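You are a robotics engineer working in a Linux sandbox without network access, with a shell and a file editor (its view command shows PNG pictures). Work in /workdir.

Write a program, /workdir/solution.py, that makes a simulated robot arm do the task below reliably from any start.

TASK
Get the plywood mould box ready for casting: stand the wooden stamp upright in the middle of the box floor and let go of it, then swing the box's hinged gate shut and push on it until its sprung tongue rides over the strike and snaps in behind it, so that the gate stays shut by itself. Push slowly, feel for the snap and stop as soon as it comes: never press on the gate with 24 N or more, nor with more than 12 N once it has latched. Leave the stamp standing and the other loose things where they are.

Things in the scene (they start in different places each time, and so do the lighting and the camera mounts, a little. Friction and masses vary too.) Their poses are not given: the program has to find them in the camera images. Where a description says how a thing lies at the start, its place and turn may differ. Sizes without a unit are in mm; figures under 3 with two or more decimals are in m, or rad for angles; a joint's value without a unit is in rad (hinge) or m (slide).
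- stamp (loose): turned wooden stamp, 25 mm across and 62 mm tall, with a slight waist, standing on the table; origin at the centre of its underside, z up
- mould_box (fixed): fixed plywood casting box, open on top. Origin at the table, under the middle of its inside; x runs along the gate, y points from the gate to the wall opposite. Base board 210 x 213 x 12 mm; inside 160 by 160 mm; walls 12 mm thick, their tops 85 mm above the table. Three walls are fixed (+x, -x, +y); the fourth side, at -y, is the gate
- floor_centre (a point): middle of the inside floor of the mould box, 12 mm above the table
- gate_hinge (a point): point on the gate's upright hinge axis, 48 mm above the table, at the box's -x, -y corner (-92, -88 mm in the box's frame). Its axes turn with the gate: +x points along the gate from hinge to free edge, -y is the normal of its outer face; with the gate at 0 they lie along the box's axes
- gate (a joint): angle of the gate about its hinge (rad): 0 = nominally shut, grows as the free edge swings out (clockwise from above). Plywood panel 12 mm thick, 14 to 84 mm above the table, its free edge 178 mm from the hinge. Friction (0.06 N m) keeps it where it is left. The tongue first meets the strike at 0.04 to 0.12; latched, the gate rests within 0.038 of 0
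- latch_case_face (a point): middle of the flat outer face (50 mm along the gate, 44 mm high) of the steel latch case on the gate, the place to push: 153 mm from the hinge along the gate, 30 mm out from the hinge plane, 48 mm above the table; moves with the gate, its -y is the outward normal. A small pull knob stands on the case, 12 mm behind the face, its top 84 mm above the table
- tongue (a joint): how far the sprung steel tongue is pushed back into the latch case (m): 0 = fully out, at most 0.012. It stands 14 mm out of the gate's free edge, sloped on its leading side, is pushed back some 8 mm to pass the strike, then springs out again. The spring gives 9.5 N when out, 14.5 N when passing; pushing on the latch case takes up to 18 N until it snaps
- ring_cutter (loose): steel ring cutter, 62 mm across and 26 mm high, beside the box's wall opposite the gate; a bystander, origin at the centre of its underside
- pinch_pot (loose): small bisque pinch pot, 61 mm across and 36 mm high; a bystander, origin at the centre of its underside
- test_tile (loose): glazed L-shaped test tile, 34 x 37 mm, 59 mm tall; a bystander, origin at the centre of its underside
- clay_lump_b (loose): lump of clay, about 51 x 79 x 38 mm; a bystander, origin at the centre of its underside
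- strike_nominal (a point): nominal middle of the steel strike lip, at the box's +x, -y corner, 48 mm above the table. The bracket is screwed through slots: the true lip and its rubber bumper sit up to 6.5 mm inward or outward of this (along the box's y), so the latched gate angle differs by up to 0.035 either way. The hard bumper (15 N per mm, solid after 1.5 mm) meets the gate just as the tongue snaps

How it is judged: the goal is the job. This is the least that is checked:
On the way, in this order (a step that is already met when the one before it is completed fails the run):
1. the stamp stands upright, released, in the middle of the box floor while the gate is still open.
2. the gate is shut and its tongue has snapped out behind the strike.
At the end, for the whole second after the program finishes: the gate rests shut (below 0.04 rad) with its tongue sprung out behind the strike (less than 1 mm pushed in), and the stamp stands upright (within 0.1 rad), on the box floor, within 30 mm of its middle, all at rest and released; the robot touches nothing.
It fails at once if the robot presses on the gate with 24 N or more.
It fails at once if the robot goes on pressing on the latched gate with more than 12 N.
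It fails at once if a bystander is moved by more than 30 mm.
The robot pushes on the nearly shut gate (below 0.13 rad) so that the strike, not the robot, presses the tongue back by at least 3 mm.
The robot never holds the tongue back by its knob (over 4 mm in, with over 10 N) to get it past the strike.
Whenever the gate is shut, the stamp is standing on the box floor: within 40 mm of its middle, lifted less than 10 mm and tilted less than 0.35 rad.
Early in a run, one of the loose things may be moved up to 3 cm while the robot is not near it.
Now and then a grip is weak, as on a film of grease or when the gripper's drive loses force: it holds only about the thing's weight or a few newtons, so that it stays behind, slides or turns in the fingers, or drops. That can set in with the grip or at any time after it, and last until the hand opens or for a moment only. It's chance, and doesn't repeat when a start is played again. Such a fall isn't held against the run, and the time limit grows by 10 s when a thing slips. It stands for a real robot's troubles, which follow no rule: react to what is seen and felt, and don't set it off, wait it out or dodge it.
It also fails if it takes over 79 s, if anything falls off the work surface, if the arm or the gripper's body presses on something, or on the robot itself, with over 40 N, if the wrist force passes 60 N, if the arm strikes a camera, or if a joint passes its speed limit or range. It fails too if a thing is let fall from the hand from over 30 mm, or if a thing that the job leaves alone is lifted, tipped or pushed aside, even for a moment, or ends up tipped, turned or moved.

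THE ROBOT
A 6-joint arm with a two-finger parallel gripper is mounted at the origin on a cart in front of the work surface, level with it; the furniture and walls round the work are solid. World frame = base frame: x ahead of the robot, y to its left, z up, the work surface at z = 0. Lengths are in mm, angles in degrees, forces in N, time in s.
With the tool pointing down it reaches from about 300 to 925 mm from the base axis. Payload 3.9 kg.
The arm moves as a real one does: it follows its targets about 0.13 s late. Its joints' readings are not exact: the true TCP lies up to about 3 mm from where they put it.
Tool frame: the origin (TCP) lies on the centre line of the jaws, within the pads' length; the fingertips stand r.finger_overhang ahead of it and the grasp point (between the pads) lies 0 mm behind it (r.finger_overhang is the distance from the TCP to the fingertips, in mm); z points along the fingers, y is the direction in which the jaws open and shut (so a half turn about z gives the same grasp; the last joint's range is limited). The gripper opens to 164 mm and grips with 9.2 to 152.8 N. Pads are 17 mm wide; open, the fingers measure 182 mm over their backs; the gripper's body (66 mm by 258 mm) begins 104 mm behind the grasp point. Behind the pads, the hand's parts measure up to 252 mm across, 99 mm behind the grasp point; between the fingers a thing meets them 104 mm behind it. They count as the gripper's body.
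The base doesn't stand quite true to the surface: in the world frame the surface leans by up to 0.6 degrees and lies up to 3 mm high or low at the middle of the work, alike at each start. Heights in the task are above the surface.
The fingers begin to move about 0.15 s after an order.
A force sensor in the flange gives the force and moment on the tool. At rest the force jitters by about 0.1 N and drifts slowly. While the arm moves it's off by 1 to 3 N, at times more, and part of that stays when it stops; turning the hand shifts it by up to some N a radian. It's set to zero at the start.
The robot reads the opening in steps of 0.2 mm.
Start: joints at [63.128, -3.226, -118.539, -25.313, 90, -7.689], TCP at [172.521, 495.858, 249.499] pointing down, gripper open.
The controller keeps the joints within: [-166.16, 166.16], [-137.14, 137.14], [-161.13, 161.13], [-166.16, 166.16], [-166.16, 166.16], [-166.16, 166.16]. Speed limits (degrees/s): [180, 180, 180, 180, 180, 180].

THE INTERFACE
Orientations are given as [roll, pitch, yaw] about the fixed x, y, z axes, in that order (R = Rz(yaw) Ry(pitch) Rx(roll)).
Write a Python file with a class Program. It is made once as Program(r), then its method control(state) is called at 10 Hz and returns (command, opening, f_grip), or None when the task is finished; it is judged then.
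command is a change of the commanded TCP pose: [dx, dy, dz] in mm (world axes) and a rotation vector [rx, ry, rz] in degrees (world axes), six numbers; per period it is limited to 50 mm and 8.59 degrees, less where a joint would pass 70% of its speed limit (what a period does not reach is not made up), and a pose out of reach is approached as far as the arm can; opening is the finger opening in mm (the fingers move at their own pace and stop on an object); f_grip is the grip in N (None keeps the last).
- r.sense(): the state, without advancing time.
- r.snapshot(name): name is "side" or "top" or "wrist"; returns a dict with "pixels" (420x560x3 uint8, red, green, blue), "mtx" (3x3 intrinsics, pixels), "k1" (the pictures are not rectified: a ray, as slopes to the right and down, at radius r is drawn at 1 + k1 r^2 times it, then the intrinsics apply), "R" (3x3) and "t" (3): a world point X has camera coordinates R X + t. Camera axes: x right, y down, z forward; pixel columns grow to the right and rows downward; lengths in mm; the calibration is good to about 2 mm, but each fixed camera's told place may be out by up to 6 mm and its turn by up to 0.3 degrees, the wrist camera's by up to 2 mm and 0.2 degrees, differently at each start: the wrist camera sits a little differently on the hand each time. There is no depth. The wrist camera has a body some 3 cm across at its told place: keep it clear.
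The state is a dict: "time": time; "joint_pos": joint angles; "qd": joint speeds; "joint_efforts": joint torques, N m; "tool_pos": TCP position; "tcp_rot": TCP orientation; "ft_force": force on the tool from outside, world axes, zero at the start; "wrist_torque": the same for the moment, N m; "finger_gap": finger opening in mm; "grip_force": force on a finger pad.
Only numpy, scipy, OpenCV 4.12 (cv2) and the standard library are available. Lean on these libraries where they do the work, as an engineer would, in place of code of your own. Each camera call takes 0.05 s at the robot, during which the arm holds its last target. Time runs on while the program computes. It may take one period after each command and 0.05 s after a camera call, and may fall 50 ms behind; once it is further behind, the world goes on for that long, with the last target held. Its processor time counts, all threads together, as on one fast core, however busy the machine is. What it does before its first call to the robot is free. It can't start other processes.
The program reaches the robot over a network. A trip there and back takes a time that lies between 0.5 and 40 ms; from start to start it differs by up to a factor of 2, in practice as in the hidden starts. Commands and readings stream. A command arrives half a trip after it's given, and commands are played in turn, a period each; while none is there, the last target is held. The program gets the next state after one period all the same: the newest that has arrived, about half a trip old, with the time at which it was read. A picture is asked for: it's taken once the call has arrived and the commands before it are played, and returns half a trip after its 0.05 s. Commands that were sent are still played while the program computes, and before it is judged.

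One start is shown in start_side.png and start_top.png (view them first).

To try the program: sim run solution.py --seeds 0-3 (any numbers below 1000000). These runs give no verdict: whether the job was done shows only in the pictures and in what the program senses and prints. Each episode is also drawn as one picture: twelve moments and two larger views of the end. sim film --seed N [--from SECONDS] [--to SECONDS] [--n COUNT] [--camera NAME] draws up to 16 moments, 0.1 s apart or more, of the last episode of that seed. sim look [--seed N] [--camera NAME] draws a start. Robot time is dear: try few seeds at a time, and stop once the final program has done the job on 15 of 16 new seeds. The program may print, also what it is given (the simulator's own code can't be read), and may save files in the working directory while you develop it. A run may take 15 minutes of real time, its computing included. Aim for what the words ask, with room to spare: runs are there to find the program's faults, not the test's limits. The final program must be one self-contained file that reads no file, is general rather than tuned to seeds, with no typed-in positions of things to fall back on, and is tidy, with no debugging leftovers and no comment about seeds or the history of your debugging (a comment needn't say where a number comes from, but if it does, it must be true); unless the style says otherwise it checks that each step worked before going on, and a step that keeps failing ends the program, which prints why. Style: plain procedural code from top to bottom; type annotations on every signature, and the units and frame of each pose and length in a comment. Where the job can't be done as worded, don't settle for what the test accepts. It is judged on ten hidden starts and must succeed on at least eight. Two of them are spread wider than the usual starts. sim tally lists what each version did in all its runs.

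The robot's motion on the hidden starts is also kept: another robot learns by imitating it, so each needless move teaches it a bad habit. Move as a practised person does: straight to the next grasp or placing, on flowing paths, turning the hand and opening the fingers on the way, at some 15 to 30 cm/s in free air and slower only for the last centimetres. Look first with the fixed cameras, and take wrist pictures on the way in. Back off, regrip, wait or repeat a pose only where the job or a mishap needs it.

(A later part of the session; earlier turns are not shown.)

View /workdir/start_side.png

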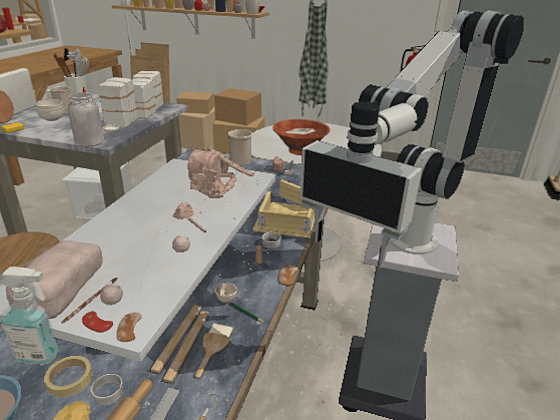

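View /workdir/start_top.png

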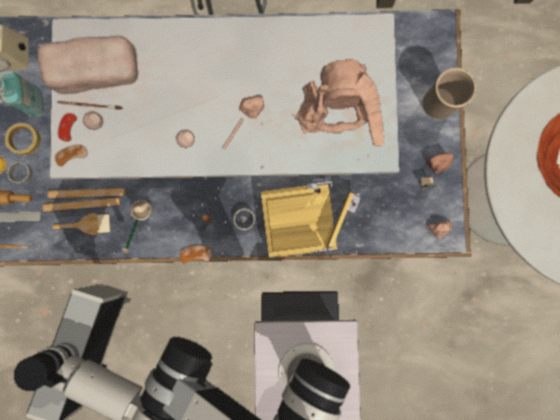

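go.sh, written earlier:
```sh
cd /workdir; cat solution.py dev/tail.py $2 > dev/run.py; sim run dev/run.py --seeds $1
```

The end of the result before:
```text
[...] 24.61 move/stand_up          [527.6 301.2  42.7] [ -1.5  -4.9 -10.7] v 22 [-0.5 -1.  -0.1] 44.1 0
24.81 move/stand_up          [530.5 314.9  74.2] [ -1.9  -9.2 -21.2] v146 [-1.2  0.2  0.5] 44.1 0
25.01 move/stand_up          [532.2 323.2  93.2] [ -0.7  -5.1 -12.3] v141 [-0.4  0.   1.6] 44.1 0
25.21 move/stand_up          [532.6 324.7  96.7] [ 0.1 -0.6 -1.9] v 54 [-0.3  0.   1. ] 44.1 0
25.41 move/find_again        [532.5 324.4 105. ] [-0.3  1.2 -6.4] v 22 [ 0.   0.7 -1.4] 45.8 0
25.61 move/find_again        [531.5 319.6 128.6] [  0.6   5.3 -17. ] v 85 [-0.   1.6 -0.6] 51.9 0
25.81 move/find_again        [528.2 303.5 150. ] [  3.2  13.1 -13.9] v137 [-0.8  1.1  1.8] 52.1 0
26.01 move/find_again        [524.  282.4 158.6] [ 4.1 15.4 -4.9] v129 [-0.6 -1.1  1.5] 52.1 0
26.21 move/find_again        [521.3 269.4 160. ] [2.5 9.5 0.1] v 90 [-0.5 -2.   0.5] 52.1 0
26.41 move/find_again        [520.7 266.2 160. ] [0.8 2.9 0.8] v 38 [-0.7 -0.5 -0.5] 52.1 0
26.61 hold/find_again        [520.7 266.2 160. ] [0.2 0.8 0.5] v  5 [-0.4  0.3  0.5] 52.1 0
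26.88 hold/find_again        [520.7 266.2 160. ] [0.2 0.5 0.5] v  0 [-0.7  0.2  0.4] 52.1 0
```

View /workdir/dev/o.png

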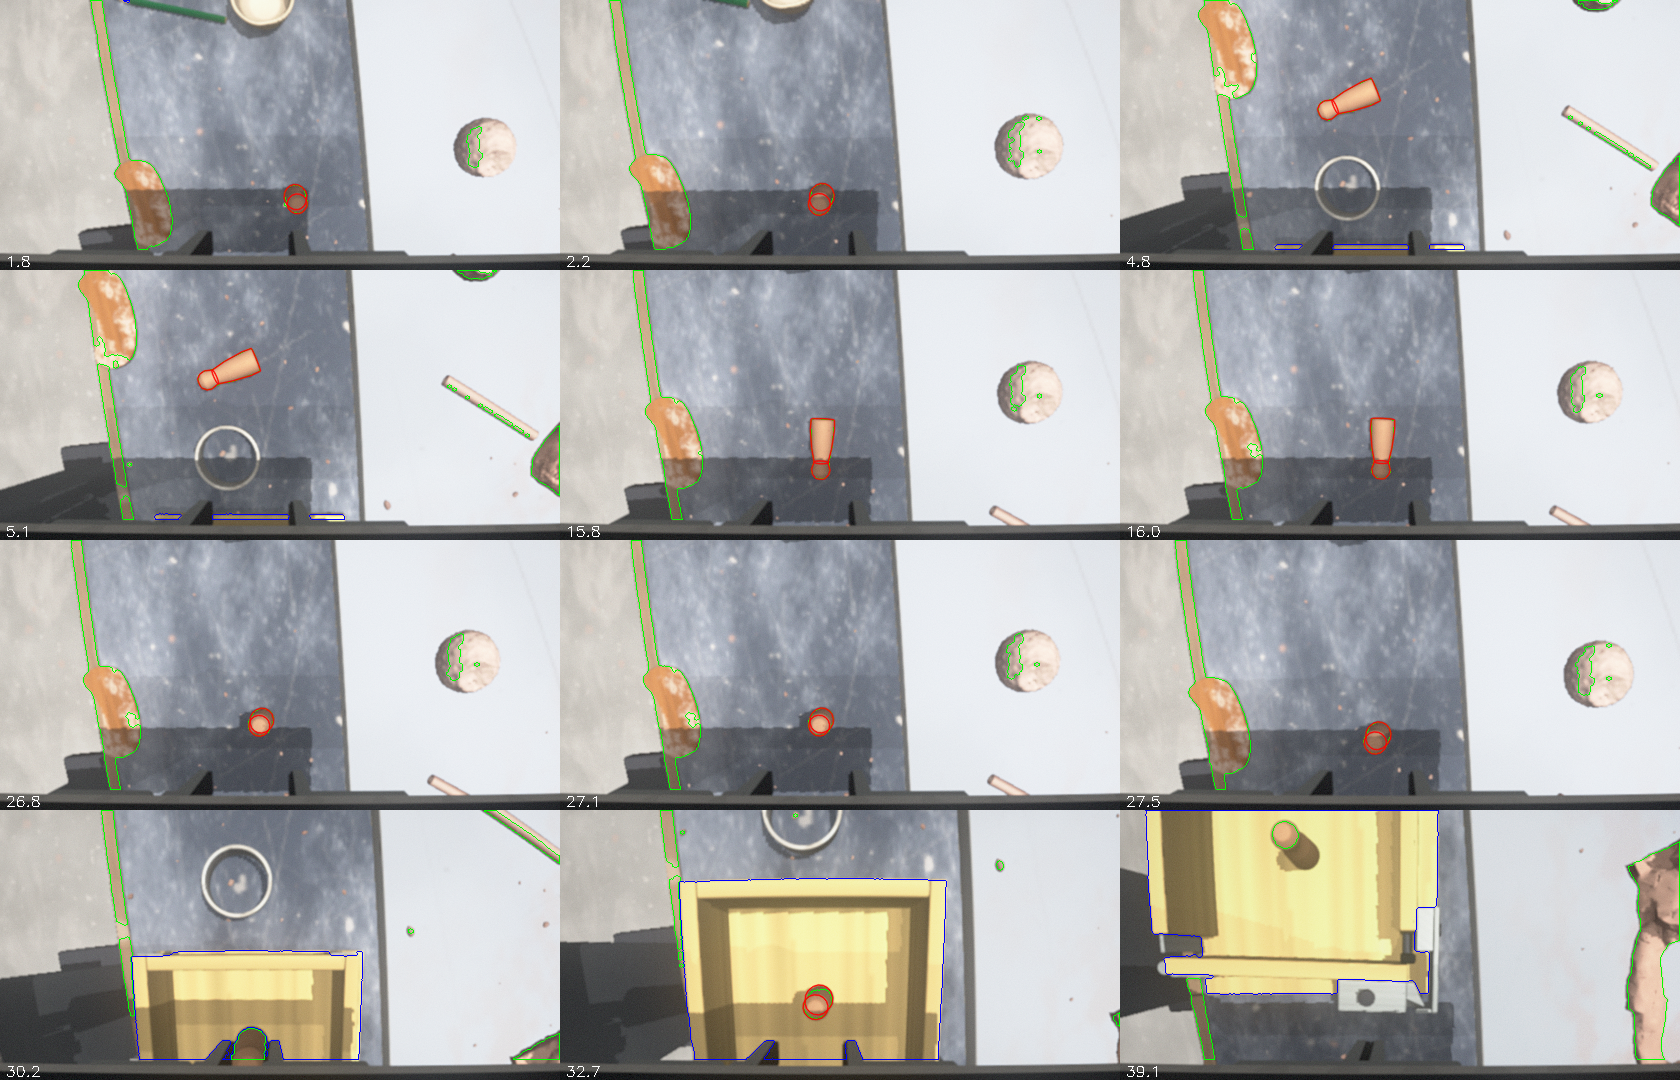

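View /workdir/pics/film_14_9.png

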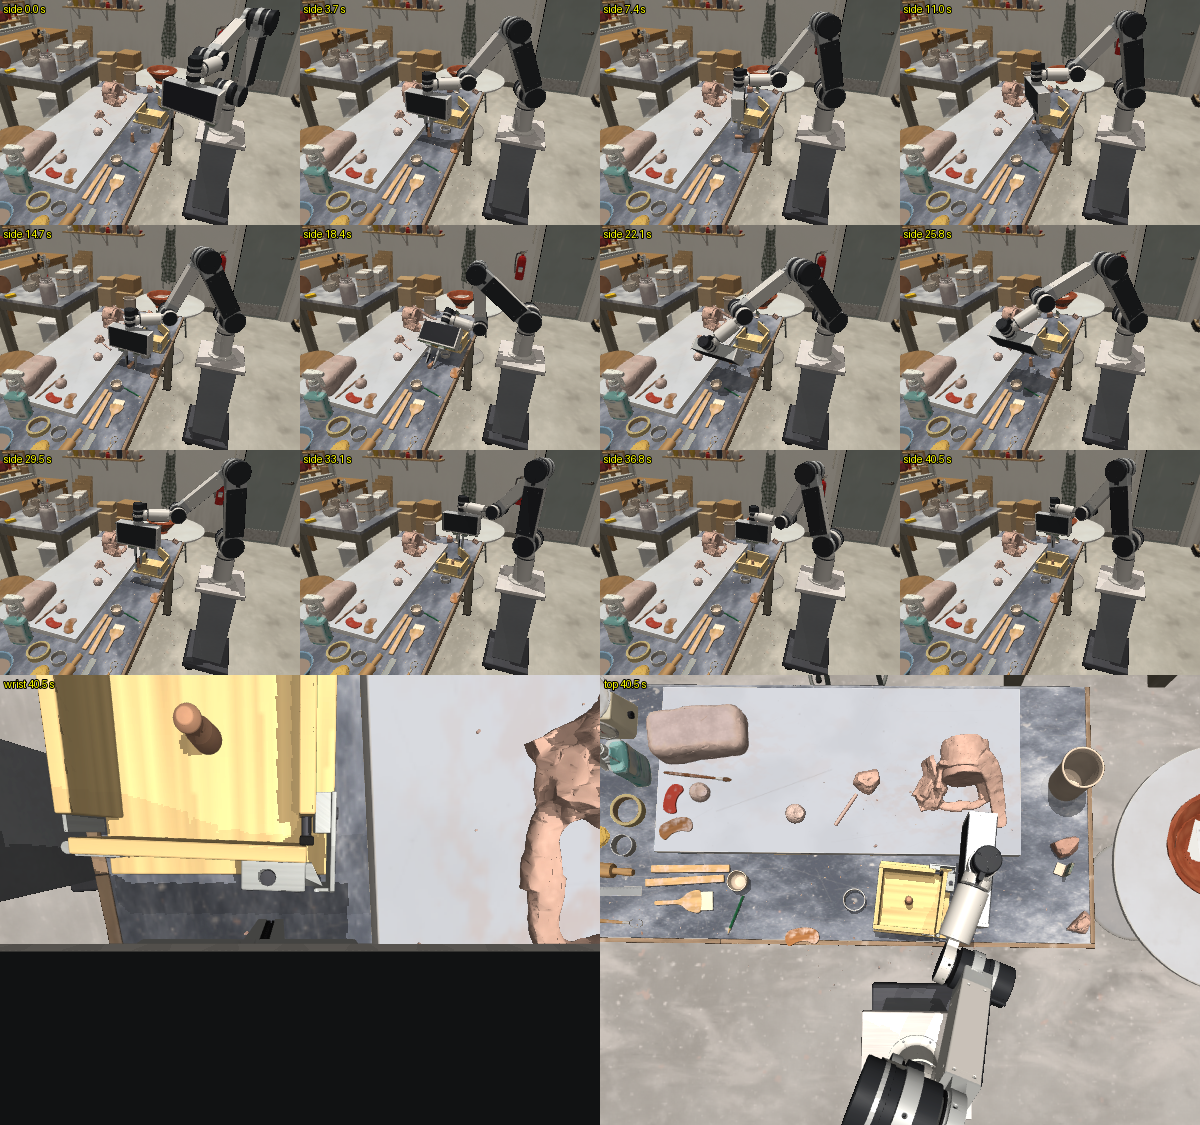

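```bash
cd /workdir; mkdir -p old; PYTHONPATH=dev python3 - <<'E'
from ed import *
between('def stamp_mask','def contours','''def stamp_mask(picture: Picture, least_red: float, split_hue: float) -> Array:
    """The pixels with the stamp's colour, and the highlights that they enclose."""
    wood = (picture.red > least_red) & (picture.hue > -20) & (picture.hue < split_hue)
    mask = wood.astype(np.uint8)
    small = [outline for outline in contours(mask) if len(outline) < 400]
    return opened(cv2.drawContours(mask, small, -1, 1, cv2.FILLED), 5)


''')
between('def find_stamp','def survey','''def find_stamp(picture: Picture, scene: Scene, reach: float) -> Stamp | None:
    """The stamp in a picture from above, within reach (mm) of where it was last known."""
    best, found = MIN_MATCH, None
    # Glare tints the stamp's shaded side, so other colour limits are tried if the fit is poor.
    for least_red, more_hue in ((0.11, 0), (0.08, 8), (0.05, 16), (0.13, -5)):
        mask = stamp_mask(picture, least_red, scene.split_hue + more_hue)
        for outline in contours(mask):
            for guess in stamp_guesses(picture, scene.box, outline):
                if (apart(guess.middle, scene.stamp.middle) < reach
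                        and match(picture, mask, stamp_solids(guess)) > best - 0.2):
                    stamp = fit_stamp(picture, outline, guess)
                    score = match(picture, mask, stamp_solids(stamp))
                    if score > best:
                        best, found = score, stamp
        if best > GOOD_MATCH:
            break
    return found


''')
rep("\n\n# Moving.","\nGOOD_MATCH = 0.78           # an overlap that needs no second opinion\n\n# Moving.")
rep("    if best < 0.3:","    if best < 0.2:")
rep("outline)) < 20\n","outline)) < 30      # px\n")
between('def working_yaw','def from_box','''def working_yaw(box: Array) -> float:
    """The tool's world yaw: jaws along the shut gate and camera towards the box, as far as the
    last joint's range comfortably allows."""
    return min(box[2] + np.pi / 2, MAX_YAW)


''')
rep("TRIES = 5\n","MAX_YAW = 1.72              # world: leaves the last joint room on the gate's side of the box\nTRIES = 5\n")
rep('''    corners = block((-10, 10), (-back, back), (0, 0)) @ spin(yaw).T + point
''','''    footprint = np.array(list(product((-12, 0, 12), np.linspace(-back, back, 11), [0])))
''')
rep("distance_outside(uprights, corners[:, :2])","distance_outside(uprights, (footprint @ spin(yaw).T + point)[:, :2])")
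rep("askew, line - 0.5)","askew, line - 1.0)")
between('def touch_down','def close_on_stamp','''def touch_down(arm: Arm, above: list[Via], goal: Array, rot: Rotation) -> Motion:
    """Come in by the route above and sink until contact is felt, near goal (mm, world)."""
    def touched_early() -> bool:
        return arm.forces[-1][2] - arm.forces[-4:][0][2] > 5

    def stay(lift: float) -> Motion:
        yield from step(arm, at_height(arm.pos, arm.state["tool_pos"][2] + lift), rot)

    if (yield from move(arm, above + [(goal + 5 * UP, 60.0)], rot, TOUCH_SPEED, touched_early)):
        yield from stay(3.0)
        yield from hold(arm, 0.3)
    free = arm.state["ft_force"][2]     # N, world z
    while arm.pos[2] > goal[2] - 7 and arm.state["ft_force"][2] - free < TOUCH_FORCE:
        yield from step(arm, arm.pos - TOUCH_SPEED * PERIOD * UP, rot)
    yield from stay(0.2)


''')
rep("PLACE_TOLERANCE =","TOUCH_SPEED = 5.0           # mm/s\nTOUCH_FORCE = 2.5           # N\nPLACE_TOLERANCE =")
between('def grip_lying','def bring_to_clearing','''def grip_lying(arm: Arm, scene: Scene, rot: Rotation, tip: float) -> Motion:
    """Grip the lying stamp with the fingertips, which reach tip (mm) below the TCP, just off its
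    support; return whether it is held."""
    goal = scene.stamp.middle + (tip + 3 - LYING_Z) * UP
    yield from move(arm, fast(at_height(goal, OVER_GATE_Z)), rot)
    yield from touch_down(arm, [(goal + 30 * UP, 150.0)], goal, rot)
    if arm.pos[2] > goal[2] + 7:
        return False
    yield from step(arm, arm.pos + 1.5 * UP, rot)
    return (yield from close_on_stamp(arm))


''')
rep('''        clear = arm.pos - 18 * level(working_yaw(scene.box))
        yield from step(arm, arm.pos + 0.1 * (clear - arm.pos), rot)
        arm.forces = arm.forces[-1:]
''','''        back = -level(scene.box[2] + np.pi / 2)
        yield from step(arm, arm.pos + 2.5 * back, rot)
        clear = arm.pos + 15 * back
''')
between("        picture = take_picture(arm, scene, \"wrist\")\n        scene.box[3]","        print(\"The gate has not",'''        picture = take_picture(arm, scene, "wrist")
        angle = shut_gate_angle(picture, scene)
        if snapped and (angle is None or angle < LATCHED_ANGLE):
            stamp = find_stamp(picture, scene, 60)
            if stamp is None or stamp.heading is not None:
                raise Failure("the gate is latched, but the stamp is not seen standing in its place")
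            return
        scene.box[3] = angle or FREE_ANGLE
''')
rep("def shut_gate_angle(picture: Picture, scene: Scene) -> float:","def shut_gate_angle(picture: Picture, scene: Scene) -> float | None:")
rep("else np.inf","else None")
rep("PRESS_LIMIT = 21.5 ","PRESS_LIMIT = 22.0 ")
save()
E
sed -i "s/round(match(p,stamp_mask(p,scene.split_hue),stamp_solids(s)),2)/round(float(match(p,stamp_mask(p,.11,scene.split_hue),stamp_solids(s))),2)/; s/print('  gate %.3f'%a)/print('  gate',a)/" dev/tail.py; sed -i 's/S.stamp_mask(p,h)/S.stamp_mask(p,.11,h)/' dev/pv.py
cat > dev/off5.py <<'E'
from off import *
import glob
rng=np.random.default_rng(0)
for f in sorted(glob.glob('data/r*')):
    log,pics=pickle.load(open(f,'rb'))
    td=[(n,s) for n,p,o,s in log if n[0]=='touch_down' and n[1]=='put_in_box']
    print(f,'contact z %.1f'%td[-1][1]['tool_pos'][2])
    for k,(t,c,sc) in enumerate(pics[-3:]):
        g,h,b,m,hd=pickle.loads(sc);sc=S.Scene(g,h,b,S.Stamp(m,hd),None,None);p=S.to_picture(c,g,250)
        if k==0:
            b0=S.refine_box(p,h,b);e=[]
            for a in np.arange(0,6.28,.52):
                e.append(np.abs(S.refine_box(p,h,b0+[16*np.cos(a),16*np.sin(a),rng.normal()*.02,0])-b0))
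            print('   refine spread',np.max(e,0).round(3).tolist())
        else:
            t0=time.time();s=S.find_stamp(p,sc,60);print('   ',s,'%.3f'%(time.time()-t0))
E
OMP_NUM_THREADS=1 python3 dev/off5.py
```

```text
data/r26694_4136.pkl contact z 56.8
   refine spread [15.949, 0.681, 0.046, 0.0]
    Stamp(middle=array([453.14,  55.88,  42.  ]), heading=None) 0.010
    Stamp(middle=array([453.04,  57.5 ,  42.  ]), heading=None) 0.010
data/r26702_4135.pkl contact z 56.8
   refine spread [1.81, 0.152, 0.003, 0.0]
    Stamp(middle=array([474.71,  27.17,  42.  ]), heading=None) 0.009
    Stamp(middle=array([474.11,  30.39,  42.  ]), heading=None) 0.024
data/r26767_4173.pkl contact z 57.0
   refine spread [8.097, 13.767, 0.009, 0.0]
    Stamp(middle=array([470.06,  -2.78,  42.  ]), heading=None) 0.007
    Stamp(middle=array([469.92,   0.32,  42.  ]), heading=None) 0.009
data/r26775_4172.pkl contact z 57.0
   refine spread [13.871, 7.923, 0.038, 0.0]
    Stamp(middle=array([457.08,   9.64,  42.  ]), heading=None) 0.008
    Stamp(middle=array([458.31,  13.41,  42.  ]), heading=None) 0.009
```

```bash
cd /workdir; PYTHONPATH=dev python3 - <<'E'
from ed import *
between('    def misfit(change','def refine_box','''    def misfit(change: Array, start: Array) -> Array:
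        values = start + change * spread
        distances = distance_outside(silhouette(picture, model(values)), outline)
        return np.r_[distances + 0.5, (values - guess) / spread]

    fitted = guess
    for scale in (12.0, 3.0, 1.0):      # px: first draw the model in, then disregard stray points
        fitted = fitted + spread * least_squares(misfit, np.zeros(len(guess)), args=(fitted,),
                                                 loss="cauchy", f_scale=scale, ftol=3e-3, max_nfev=8).x
    return fitted


''')
save()
E
sed -i 's/b0=S.refine_box(p,h,b);e=\[\]/t0=time.time();b0=S.refine_box(p,h,b);e=[];print("   %.3f"%(time.time()-t0),b0)/' dev/off5.py
OMP_NUM_THREADS=1 python3 dev/off5.py; sed -i 's/S.stamp_mask(p,sc.split_hue)/S.stamp_mask(p,.11,sc.split_hue)/' dev/off*.py; OMP_NUM_THREADS=1 python3 dev/off.py
python3 - <<'E'
import sys;sys.path[:0]=['dev','.']
from off import *
r=[]
for d in pickle.load(open('data/looks.pkl','rb')):
    sc=S.survey(arm(d));p=S.to_picture(d['top'],sc.grey,420);r.append([*sc.box,*sc.stamp.middle[:2],S.match(p,S.plywood_mask(p,sc.split_hue),S.box_solids(sc.box))])
print(np.min(r,0),np.max(r,0))
E
```

```text
data/r26694_4136.pkl contact z 56.8
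   0.021 [453.11  56.39  -0.04   0.76]
   refine spread [0.055, 0.049, 0.001, 0.0]
    Stamp(middle=array([453.14,  55.88,  42.  ]), heading=None) 0.008
    Stamp(middle=array([453.04,  57.5 ,  42.  ]), heading=None) 0.008
data/r26702_4135.pkl contact z 56.8
   0.015 [473.8   28.02  -0.09   0.75]
   refine spread [1.299, 0.093, 0.002, 0.0]
    Stamp(middle=array([474.71,  27.17,  42.  ]), heading=None) 0.008
    Stamp(middle=array([474.11,  30.39,  42.  ]), heading=None) 0.022
data/r26767_4173.pkl contact z 57.0
   0.015 [470.22  -2.47  -0.19   0.83]
   refine spread [0.195, 0.062, 0.001, 0.0]
    Stamp(middle=array([470.06,  -2.78,  42.  ]), heading=None) 0.007
    Stamp(middle=array([469.92,   0.31,  42.  ]), heading=None) 0.009
data/r26775_4172.pkl contact z 57.0
   0.016 [457.54  12.73  -0.24   0.78]
   refine spread [0.14, 0.044, 0.002, 0.0]
    Stamp(middle=array([457.08,   9.64,  42.  ]), heading=None) 0.007
    Stamp(middle=array([458.31,  13.41,  42.  ]), heading=None) 0.008
[475.41 -14.78  -0.25   0.88] Stamp(middle=array([477.63, 328.78,  30.  ]), heading=None) 52.50517272949219 0.05447745323181152
mv [475.407, -14.78, -0.249, 0.876] Stamp(middle=array([474.08, 327.  ,  30.  ]), heading=None) 0.96 0.002 0.004 0.007
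mv [475.407, -14.78, -0.249, 0.876] Stamp(middle=array([474.1 , 326.97,  30.  ]), heading=None) 0.93 0.002 0.005 0.007
above [475.407, -14.78, -0.249, 0.876] Stamp(middle=array([473.2 , 327.35,  30.  ]), heading=None) 0.91 0.002 0.004 0.007
overbox [474.282, -14.977, -0.246, 0.876] Stamp(middle=array([454.65, -37.79,  42.  ]), heading=None) 0.71 0.002 0.011 0.025
left [474.946, -15.086, -0.245, 0.876] Stamp(middle=array([473.92, -18.33,  42.  ]), heading=None) 0.94 0.001 0.015 0.006
gate [472.989, -12.925, -0.245, 0.882] Stamp(middle=array([475.21, -13.99,  42.  ]), heading=None) 0.93 0.002 0.014 0.017
latched [469.881, -15.086, -0.247, -0.037] Stamp(middle=array([474.38, -15.33,  42.  ]), heading=None) 0.96 0.002 0.021 0.011
end [471.416, -14.834, -0.245, -0.033] Stamp(middle=array([474.59, -15.51,  42.  ]), heading=None) 0.95 0.002 0.019 0.021
[ 451.94 -161.25   -0.25    0.46  389.66  260.78    0.93] [491.1   84.82   0.24   0.96 570.05 481.74   0.97]
```

```bash
cd /workdir; cat > dev/off6.py <<'E'
from off import *
rng=np.random.default_rng(1);D=pickle.load(open('data/looks.pkl','rb'));bad=0;E=[]
for k in range(140):
    d=D[k%70];sc=S.survey(arm(d));c=dict(d['top']);p=S.to_picture(c,sc.grey,420);im=c['pixels'].copy()
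    m=np.zeros((420,560),'u1')
    for q in S.silhouette(p,S.box_solids(sc.box)): cv2.fillConvexPoly(m,q.round().astype('i4'),1)
    col=np.median(im[m>0],0);im[cv2.dilate(m,np.ones((7,7)))>0]=np.median(im[215:235,215:230],(0,1))
    b=np.array([rng.uniform(430,520),rng.uniform(-180,100),rng.uniform(-.5,.5),rng.uniform(.22,1.4)])
    big=cv2.resize(im,None,fx=4,fy=4)
    for q in S.silhouette(p,S.box_solids(b)): cv2.fillConvexPoly(big,((q+.5)*4-.5).round().astype('i4'),col.tolist())
    c['pixels']=cv2.GaussianBlur(cv2.resize(big,(560,420),interpolation=cv2.INTER_AREA),(0,0),.7)
    f,_=S.find_box(S.to_picture(c,sc.grey,420));e=f-b;e[2]=(e[2]+np.pi)%(2*np.pi)-np.pi;E.append(np.abs(e))
    if np.any(np.abs(e)>[4,4,.03,.06]) or abs(f[2]-b[2])>1: print(k,b,f)
print(np.max(E,0))
E
OMP_NUM_THREADS=1 python3 dev/off6.py
cat > dev/hC.py <<'E'
# slide: loosen briefly at the start of the lift so that the stamp is held near its head; first push gives up early
_H={'n':0,'p':0}
_cs=close_on_stamp
def close_on_stamp(arm):
    ok=yield from _cs(arm)
    _H['g']=arm.state['finger_gap']
    return ok
def HOOK(arm,names):
    global PRESS_LIMIT
    if 'press_latch' in names:
        if _H['p']==0: PRESS_LIMIT=11.5;_H['p']=1
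    elif _H['p']==1: PRESS_LIMIT=22.0;_H['p']=2
_pb=put_in_box
def put_in_box(arm,scene):
    if _H['n']==0:
        _H['n']=1;arm.opening=30.
        yield from hold(arm,.4)
        yield from move(arm,fast(arm.pos+17*UP),arm.rot)
        yield from close_on_stamp(arm)
        arm.state=dict(arm.state,finger_gap=21.3)
    return (yield from _pb(arm,scene))
E
cat > dev/hD.py <<'E'
_H={'n':0,'b':0}
def HOOK(arm,names):
    if _H['n']==0 and 'put_in_box' in names and arm.pos[2]>70: _H['n']=1
    if 0<_H['n']<4:
        arm.opening=27.0 if _H['n']<3 else 0.0; _H['n']+=1
_lk=look_for_stamp
def look_for_stamp(arm,scene,reach):
    if _H['n'] and not _H['b']:
        _H['b']=1;return False
    return _lk(arm,scene,reach)
E
cat > dev/hE.py <<'E'
_H={'n':0}
def HOOK(arm,names):
    if _H['n']==0 and 'put_in_box' in names and 'touch_down' in names: _H['n']=1
    if 0<_H['n']<4:
        arm.opening=27.0 if _H['n']<3 else 0.0; _H['n']+=1
E
mv data/r* old/; bash dev/go.sh 13 dev/hC.py; bash dev/go.sh 14-15 dev/hD.py; bash dev/go.sh 16-17 dev/hE.py; python3 dev/summ.py data/r*
```

```text
[1.64 0.76 0.01 0.02]
seed 13: ran (20.71 s)
  peaks (forces smoothed over 0.04 s; joint_speed as a share of its limit): {'wrist_N': 17.09, 'joint_speed': 0.25}
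  printed:
      box [464.749, -31.885, 0.018, 0.689]
      survey stamp [491.4 318.7  30. ] split 48
      t=1.7 stamp (array([484.7, 290. ,  30. ]), None, 0.92, 'from box 322.5')
      t=2.2 stamp (array([484. , 289.9,  30. ]), None, 0.91, 'from box 322.4')
      box [465.067, -32.922, 0.025, 0.689]
      t=8.2 stamp (array([466.2, -32.9,  42. ]), None, 0.9, 'from box 1.2')
      gate 0.06800000000000017
    The gate has not latched; pushing again.
      gate -0.015999999999999903
      t=19.3 stamp (array([465.3, -30.1,  42. ]), None, 0.94, 'from box 2.9')
    Done: the stamp stands in the box and the gate is latched.
    /workdir/data/r26946_4312.pkl
seed 13 drawn, picture: /workdir/pics/film_17_13.png
1 run
seed 14: ran (24.0 s)
  peaks (forces smoothed over 0.04 s; joint_speed as a share of its limit): {'wrist_N': 20.04, 'joint_speed': 0.33}
  printed:
      box [481.967, 73.389, 0.198, 0.923]
      survey stamp [473.2 312.7  30. ] split 52
      t=1.7 stamp (array([478.2, 305.8,  30. ]), None, 0.93, 'from box 232.4')
      t=2.1 stamp (array([477.8, 306. ,  30. ]), None, 0.95, 'from box 232.7')
    The stamp slipped out of the fingers; looking for it again.
      t=6.7 stamp (array([471.5, 307.4,  30. ]), None, 0.92, 'from box 234.2')
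      t=8.8 stamp (array([475.8, 299.5,  30. ]), None, 0.95, 'from box 226.2')
      t=9.1 stamp (array([475.9, 299.5,  30. ]), None, 0.95, 'from box 226.2')
      t=9.5 stamp (array([475.9, 299.4,  30. ]), None, 0.94, 'from box 226.1')
      box [487.007, 66.54, 0.195, 0.923]
      t=14.7 stamp (array([486.9,  66.2,  42. ]), None, 0.95, 'from box 0.3')
      gate -0.02399999999999991
      t=22.6 stamp (array([485.6,  68.4,  42. ]), None, 0.95, 'from box 2.4')
    Done: the stamp stands in the box and the gate is latched.
    /workdir/data/r27006_4335.pkl
seed 15: ran (48.42 s, 0.05 s of it while the program computed)
  peaks (forces smoothed over 0.04 s; joint_speed as a share of its limit): {'wrist_N': 24.28, 'joint_speed': 0.46}
  printed:
      box [472.256, -36.478, -0.078, 0.495]
      survey stamp [460.8 341.5  30. ] split 53
      t=1.7 stamp (array([461.6, 334.9,  30. ]), None, 0.9, 'from box 371.5')
      t=2.0 stamp (array([459.8, 336.3,  30. ]), None, 0.91, 'from box 373.0')
    The stamp slipped out of the fingers; looking for it again.
      t=6.5 stamp (array([499.1, 306.8,  11.2]), np.float64(5.7772219075071485), 0.85, 'from box 344.3')
      t=8.8 stamp (array([500.7, 304.3,  11.2]), np.float64(5.7709908305596), 0.93, 'from box 342.0')
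      t=9.0 stamp (array([500.8, 304.3,  11.2]), np.float64(5.774309219403929), 0.93, 'from box 341.9')
      t=22.8 stamp (array([461.5, 264.8,  11.2]), np.float64(1.612877777162855), 0.94, 'from box 301.4')
      t=23.1 stamp (array([461.7, 264.9,  11.2]), np.float64(1.6115786565530559), 0.94, 'from box 301.5')
      t=34.2 stamp (array([459.8, 269.7,  30. ]), None, 0.97, 'from box 306.4')
      t=34.5 stamp (array([459.8, 269.7,  30. ]), None, 0.97, 'from box 306.4')
      t=35.0 stamp (array([460.1, 270.8,  30. ]), None, 0.96, 'from box 307.5')
      box [473.313, -42.303, -0.076, 0.495]
      t=40.2 stamp (array([471.5, -46. ,  42. ]), None, 0.93, 'from box 4.2')
      gate 1.1102230246251565e-16
      t=47.0 stamp (array([471.3, -40.2,  42. ]), None, 0.95, 'from box 2.9')
    Done: the stamp stands in the box and the gate is latched.
    /workdir/data/r27067_4336.pkl
seed 14 drawn, picture: /workdir/pics/film_19_14.png
seed 15 drawn, picture: /workdir/pics/film_19_15.png
2 run
seed 16: ran (49.6 s)
  peaks (forces smoothed over 0.04 s; joint_speed as a share of its limit): {'wrist_N': 37.85, 'joint_speed': 0.47}
  printed:
      box [467.87, 11.257, 0.228, 0.672]
      survey stamp [441.3 467.1  30. ] split 53
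      t=1.4 stamp (array([438.7, 453.2,  30. ]), None, 0.93, 'from box 442.9')
      t=1.8 stamp (array([438.5, 453.2,  30. ]), None, 0.96, 'from box 442.9')
      box [473.003, 15.289, 0.225, 0.672]
    The stamp slipped out of the fingers; looking for it again.
      t=9.4 stamp (array([435.4,  40.4,  23.2]), np.float64(2.502832985508902), 0.95, 'from box 45.2')
      t=9.7 stamp (array([435.5,  40.4,  23.2]), np.float64(2.5027202939706528), 0.96, 'from box 45.1')
      t=24.1 stamp (array([451.5, 309. ,  11.2]), np.float64(4.792791288065702), 0.95, 'from box 294.5')
      t=24.3 stamp (array([451.8, 309.1,  11.2]), np.float64(4.783972188061478), 0.96, 'from box 294.6')
      t=35.4 stamp (array([453.6, 303.7,  30. ]), None, 0.9, 'from box 289.0')
      t=35.7 stamp (array([453.3, 303.5,  30. ]), None, 0.94, 'from box 288.9')
      t=36.1 stamp (array([453.4, 303.5,  30. ]), None, 0.93, 'from box 288.8')
      box [474.397, 15.537, 0.224, 0.672]
      t=41.4 stamp (array([473.8,  14.8,  42. ]), None, 0.93, 'from box 0.9')
      gate 0.028000000000000136
      t=48.2 stamp (array([472.9,  17.6,  42. ]), None, 0.93, 'from box 2.6')
    Done: the stamp stands in the box and the gate is latched.
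    /workdir/data/r27190_4382.pkl
seed 17: stopped at 6.11 s: the force at the wrist passed 60 N (6.11 s)
  peaks (forces smoothed over 0.04 s; joint_speed as a share of its limit): {'wrist_N': 62.41, 'joint_speed': 0.27}
  printed:
      box [460.063, -82.508, -0.076, 0.486]
      survey stamp [559.7 363.8  30. ] split 48
      t=1.9 stamp (array([565.6, 362. ,  30. ]), None, 0.88, 'from box 456.8')
      t=2.3 stamp (array([565. , 362.1,  30. ]), None, 0.89, 'from box 456.9')
      box [467.202, -83.405, -0.074, 0.486]
    /workdir/data/r27097_4385.pkl
seed 16 drawn, picture: /workdir/pics/film_21_16.png
seed 17 drawn, picture: /workdir/pics/film_21_17.png
2 run
r26946_4312.pkl touch 9.4N gap 21.3..19.7 free 0.9s peak 17.0 after [ 4.2  0.8  1.3  3.   1.4  0.5  0.8  1.3  0.5  1.4  1.6  1.2  2.1  0.3  0.7  0.7  1.   0.9  0.7  0.9  0.4  0.7  1.2  1.2  1.   0.9  0.6  0.6  0.5  3.   7.4
  9.  10.4 11.5 11.9 11.8 12.2 12.8 13.1 13.1 13.4 13.  13.  13.1 13.7 14.1 13.7 14.7 14.6 14.8 14.8 15.3 15.6 15.9 16.5 16.7 16.4 16.5 17.   4.9  6.7  8.3
  1.   1. ] jump 13.3
r27006_4335.pkl touch 9.8N gap 21.5..11.9 free 1.1s peak 20.4 after [6.8 9.8 2.9 0.6] jump 4.0
r27067_4336.pkl touch 8.6N gap 21.3..13.2 free 0.9s peak 17.9 after [8.5 9.1 3.3 1. ] jump 3.7
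r27097_4385.pkl touch 2.9N gap 21.0..21.0
r27190_4382.pkl touch 15.6N gap 21.0..0.4 free 0.7s peak 18.2 after [5.6 8.9 8.6 2.7 0.4] jump 3.6
```

```bash
cd /workdir; python3 dev/plot.py data/r27097_4385.pkl 5.2 7; echo; python3 dev/plot.py data/r27190_4382.pkl 5.2 8.2; echo; python3 dev/plot.py data/r27190_4382.pkl 9 35 | awk -F'[][]' '{split($6,a," "); if (a[3]>8||a[3]<-8) print}'; python3 dev/plot.py data/r27006_4335.pkl 18.3 22.3
```

```text
 5.25 move/put_in_box        [472.3 -30.5 160. ] [ 8.6 32.7  1.2] v271 [ 0.  -0.3  0.2] 21.0 15
 5.35 move/put_in_box        [468.  -48.8 157.7] [ 7.3 27.4  3.1] v243 [-0.6 -0.3  1. ] 21.0 15
 5.45 move/put_in_box        [464.7 -62.7 149.5] [ 5.9 21.6  9.3] v202 [-0.9 -0.7  0.9] 21.0 15
 5.55 move/put_in_box        [462.3 -73.2 134.7] [ 5.2 16.6 18. ] v170 [-0.9 -0.8  2.2] 21.0 15
 5.72 move/touch_down        [461.6 -81.2 119. ] [ 2.   9.9 17.7] v133 [-0.9  1.5  1.6] 21.0 15
 5.82 move/touch_down        [464.6 -83.1 103.5] [-0.9  5.6 21.4] v134 [-1.3 -0.3  0.7] 23.4 0
 5.92 move/touch_down        [466.5 -83.3  86.2] [-1.1  2.3 23.7] v155 [-0.2 -1.1  1.3] 26.5 0
 6.02 move/touch_down        [467.1 -83.4  73.1] [ 0.1  1.1 20.6] v164 [0.4 0.3 0.8] 24.5 0

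 5.22 move/touch_down        [468.9  12.4 109.3] [-0.8  7.1 18.8] v148 [0.7 0.2 1. ] 21.0 15
 5.33 move/touch_down        [471.6  14.   94.3] [-1.8  1.7 22. ] v126 [0.3 0.3 0.9] 22.8 0
 5.42 move/touch_down        [472.7  15.   79. ] [-0.9 -0.1 22.7] v147 [1.6 0.4 0.4] 26.5 0
 5.53 move/touch_down        [473.   15.2  68.2] [ 0.2 -0.2 18.7] v149 [ 1.4  0.6 -0.6] 25.2 0
 5.62 move/touch_down        [473.   15.3  61.8] [ 0.5  0.  12.8] v123 [ 1.3  0.1 -0.2] 13.2 0
 5.72 move/touch_down        [473.   15.3  60. ] [0.6 0.2 6.5] v 81 [ 1.8  0.5 -0.7] 2.2 0
 5.83 touch_down/put_in_box  [473.   15.3  59.5] [0.6 0.3 3.1] v 40 [ 1.6 -0.1 -0.3] 0.4 0
 5.92 touch_down/put_in_box  [473.   15.3  59. ] [0.5 0.3 2. ] v 16 [1.9 0.8 0.2] 0.4 0
 6.03 touch_down/put_in_box  [473.   15.3  58.5] [0.5 0.3 1.7] v  8 [2.1 0.7 0.3] 0.4 0
 6.12 touch_down/put_in_box  [473.   15.3  58. ] [0.4 0.4 1.5] v  7 [1.5 0.5 0.2] 0.4 0
 6.22 touch_down/put_in_box  [473.   15.3  57.5] [0.3 0.4 1.3] v  7 [1.5 0.3 0.1] 0.4 0
 6.33 touch_down/put_in_box  [473.   15.3  57. ] [0.3 0.4 1.3] v  6 [1.4 0.2 0.5] 0.4 0
 6.42 touch_down/put_in_box  [473.   15.3  56.5] [0.3 0.4 1.2] v  5 [1.4 0.2 0.3] 0.4 0
 6.53 touch_down/put_in_box  [473.   15.3  56. ] [0.2 0.4 1.2] v  6 [1.9 0.4 0.2] 0.4 0
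 6.62 touch_down/put_in_box  [473.   15.3  55.5] [0.2 0.4 1.2] v  5 [1.6 0.5 0.2] 0.4 0
 6.72 touch_down/put_in_box  [473.   15.3  55. ] [0.2 0.4 1.2] v  5 [1.7 0.7 0.1] 0.4 0
 6.83 touch_down/put_in_box  [473.   15.3  54.5] [0.2 0.4 1.1] v  5 [ 1.7 -0.1  0.3] 0.4 0
 6.92 touch_down/put_in_box  [473.   15.3  54. ] [0.2 0.4 1.1] v  5 [2.  0.2 0.7] 0.4 0
 7.03 touch_down/put_in_box  [473.   15.3  53.5] [0.2 0.4 1.2] v  5 [1.7 0.4 0.6] 0.4 0
 7.12 touch_down/put_in_box  [473.   15.3  53. ] [0.2 0.4 1.1] v  5 [2.  0.3 0.2] 0.4 0
 7.22 touch_down/put_in_box  [473.   15.3  52.5] [0.2 0.4 1.2] v  5 [ 2.  -0.1 -0.1] 0.4 0
 7.33 touch_down/put_in_box  [473.   15.3  52. ] [0.2 0.4 1.2] v  5 [ 1.6 -0.1  0. ] 0.4 0
 7.42 touch_down/put_in_box  [473.   15.3  51.5] [0.2 0.4 1.2] v  5 [2.1 0.  0.2] 0.4 0
 7.53 touch_down/put_in_box  [473.   15.3  51. ] [0.2 0.4 1.2] v  5 [1.5 0.3 0.3] 0.4 0
 7.62 touch_down/put_in_box  [473.   15.3  50.5] [0.2 0.4 1.2] v  5 [ 1.9 -0.   0.4] 0.4 0
 7.72 touch_down/put_in_box  [473.   15.3  50. ] [0.2 0.4 1.1] v  5 [1.7 0.2 0.3] 0.4 0
 7.83 touch_down/put_in_box  [473.   15.3  49.5] [0.2 0.4 1.2] v  5 [1.5 0.2 0.2] 0.4 0
 7.92 touch_down/put_in_box  [473.   15.3  49. ] [0.2 0.4 1.2] v  5 [ 2.1  0.2 -0. ] 0.4 0
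 8.03 touch_down/put_in_box  [473.   15.3  48.5] [0.2 0.4 1.2] v  5 [ 2.1 -0.1  0.3] 0.4 0
 8.12 touch_down/put_in_box  [473.   15.3  48. ] [0.2 0.4 1.2] v  5 [2.  0.6 0.1] 0.4 0

15.26 touch_down/grip_lying  [435.5  40.4  25. ] [0.2 0.4 1.5] v  2 [-18.7   6.6  26.3] 39.9 13
15.36 stay/touch_down        [435.5  40.4  26.7] [ 0.3  0.4 -0.2] v  0 [-22.8   7.1  34.2] 39.9 17
22.36 touch_down/bring_to_cl [450.4 310.7  13.7] [0.3 0.4 1.3] v  3 [-3.7 -2.4  9. ] 22.1 15
22.46 stay/touch_down        [450.4 310.7  15.2] [ 0.5  0.5 -0.2] v  2 [-3.1 -3.3 10.8] 22.1 15
32.79 touch_down/stand_up    [451.8 309.1  30.5] [0.3 0.3 1.4] v  3 [-1.  -1.4 10.7] 22.4 15
32.89 stay/touch_down        [451.8 309.1  32.1] [ 0.4  0.3 -0.2] v  1 [-3.2 -1.4 14.9] 22.4 15
32.99 hold/let_go            [451.8 309.1  32.1] [ 0.3  0.3 -0.2] v  0 [-2.2 -1.3 13. ] 22.4 15
18.33 press_latch/shut_gate  [570.5 -56.8  54. ] [ 0.  -1.4  0.6] v 14 [-0.3 -0.8 -0.6] 0.4 0
18.43 press_latch/shut_gate  [570.7 -55.4  54. ] [-0.  -1.4  0.5] v 14 [ 0.1 -1.  -0.3] 0.4 0
18.53 press_latch/shut_gate  [570.9 -54.   54. ] [ 0.  -1.5  0.5] v 14 [ 0.3 -0.7 -0.3] 0.4 0
18.63 press_latch/shut_gate  [571.  -52.5  54. ] [-0.1 -2.3  0.5] v  6 [-0.2 -4.9 -0.4] 0.4 2
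18.73 press_latch/shut_gate  [571.1 -52.1  54. ] [-0.2 -2.5  0.5] v  3 [-0.9 -8.7 -0.7] 0.4 4
18.83 press_latch/shut_gate  [571.1 -51.6  54. ] [-0.2 -2.8  0.6] v  1 [ -0.8 -10.7  -1.6] 0.4 5
18.93 press_latch/shut_gate  [571.  -51.2  54. ] [-0.2 -3.1  0.6] v  1 [ -0.4 -11.6  -1.3] 0.4 6
19.03 press_latch/shut_gate  [571.  -50.7  54. ] [-0.2 -3.5  0.6] v  1 [  0.3 -13.1  -1.6] 0.4 6
19.13 press_latch/shut_gate  [571.  -50.2  54. ] [-0.2 -3.7  0.6] v  3 [ -0.1 -13.   -1.4] 0.4 6
19.23 press_latch/shut_gate  [571.  -49.8  54. ] [-0.2 -3.8  0.6] v  4 [ -0.4 -13.1  -1.3] 0.4 6
19.33 press_latch/shut_gate  [571.  -49.3  54. ] [-0.1 -3.9  0.6] v  4 [ -1.3 -13.3  -0.9] 0.4 6
19.43 press_latch/shut_gate  [571.  -48.8  54. ] [-0.  -3.9  0.6] v  4 [ -1.9 -13.3  -0.6] 0.4 6
19.53 press_latch/shut_gate  [570.9 -48.4  54. ] [ 0.1 -4.   0.6] v  4 [ -2.7 -13.7  -0.4] 0.4 6
19.63 press_latch/shut_gate  [570.8 -47.9  54. ] [ 0.2 -4.2  0.7] v  3 [ -3.4 -13.6  -0.4] 0.4 7
19.73 press_latch/shut_gate  [570.7 -47.5  54. ] [ 0.2 -4.3  0.6] v  3 [ -3.6 -14.   -0. ] 0.4 7
19.83 press_latch/shut_gate  [570.6 -47.   54. ] [ 0.4 -4.5  0.6] v  3 [ -3.7 -15.   -0.1] 0.4 7
19.93 press_latch/shut_gate  [570.5 -46.5  54. ] [ 0.5 -4.5  0.6] v  4 [ -2.2 -15.4   0.5] 0.4 7
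20.03 press_latch/shut_gate  [570.5 -46.1  54. ] [ 0.6 -4.7  0.6] v  3 [ -1.4 -15.7   0.5] 0.4 8
20.13 press_latch/shut_gate  [570.4 -45.6  54. ] [ 0.7 -4.8  0.6] v  4 [ -0.8 -16.3   0.5] 0.4 8
20.23 press_latch/shut_gate  [570.3 -45.2  54. ] [ 0.7 -4.9  0.6] v  4 [ -0.  -16.9   0. ] 0.4 8
20.33 press_latch/shut_gate  [570.3 -44.7  54. ] [ 0.7 -4.9  0.6] v  4 [  0.9 -17.2  -0.9] 0.4 8
20.43 press_latch/shut_gate  [570.3 -44.2  54. ] [ 0.8 -5.   0.6] v  4 [  1.5 -17.5  -1.9] 0.4 8
20.53 press_latch/shut_gate  [570.3 -43.8  54. ] [ 0.8 -5.1  0.7] v  4 [  2.2 -18.   -2.5] 0.4 9
20.63 press_latch/shut_gate  [570.3 -43.3  54. ] [ 0.8 -5.1  0.7] v  4 [  2.3 -18.   -2.5] 0.4 9
20.73 press_latch/shut_gate  [570.3 -42.8  54. ] [ 0.8 -5.2  0.7] v  4 [  2.9 -17.7  -2.7] 0.4 9
20.83 press_latch/shut_gate  [570.3 -42.4  54. ] [ 0.8 -5.3  0.7] v  4 [  2.4 -17.9  -3. ] 0.4 9
20.93 press_latch/shut_gate  [570.3 -41.9  53.9] [ 0.8 -5.4  0.7] v  4 [  2.5 -17.8  -2.4] 0.4 9
21.03 press_latch/shut_gate  [570.3 -41.4  53.9] [ 0.8 -5.5  0.7] v  4 [  2.8 -18.7  -2.4] 0.4 9
21.13 press_latch/shut_gate  [570.3 -41.   53.9] [ 0.8 -5.6  0.7] v  4 [  2.7 -18.9  -2.4] 0.4 9
21.23 press_latch/shut_gate  [570.3 -40.5  53.9] [ 0.8 -5.7  0.7] v  4 [  2.4 -18.5  -2.1] 0.4 9
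21.33 press_latch/shut_gate  [570.3 -40.   53.9] [ 0.8 -5.8  0.8] v  4 [  2.7 -19.5  -2.4] 0.4 9
21.43 press_latch/shut_gate  [570.3 -39.6  53.9] [ 0.8 -5.8  0.7] v  4 [  2.9 -19.8  -2.3] 0.4 10
21.53 press_latch/shut_gate  [570.3 -39.1  53.9] [ 0.8 -5.9  0.7] v  4 [  2.6 -19.8  -2.1] 0.4 10
21.63 press_latch/shut_gate  [570.3 -38.7  53.9] [ 1.  -2.4  0.5] v 40 [-0.9 -6.   2.1] 0.4 5
21.73 shut_gate              [570.8 -41.1  53.9] [ 0.4 -0.2  0.5] v  2 [ 2.3 -9.2  0.1] 0.4 5
21.83 shut_gate              [571.9 -46.6  53.9] [-0.6  4.9  0.6] v  5 [ 0.4 -2.5 -0.4] 0.4 1
21.93 shut_gate              [572.7 -50.9  54.1] [-0.9  7.   0.3] v 22 [ 0.6  0.7 -0.4] 0.4 0
22.03 shut_gate              [573.2 -53.4  60.1] [-0.7  5.3 -5.3] v 43 [ 0.  -0.  -1.1] 0.4 0
22.13 shut_gate              [573.5 -54.9  73.7] [ -0.9   3.7 -14.6] v 52 [-0.  -0.5 -2.2] 0.4 0
22.23 shut_gate              [573.7 -55.6  89.5] [ -0.4   2.2 -19.3] v113 [-0.2  0.1 -1.4] 0.4 0
```

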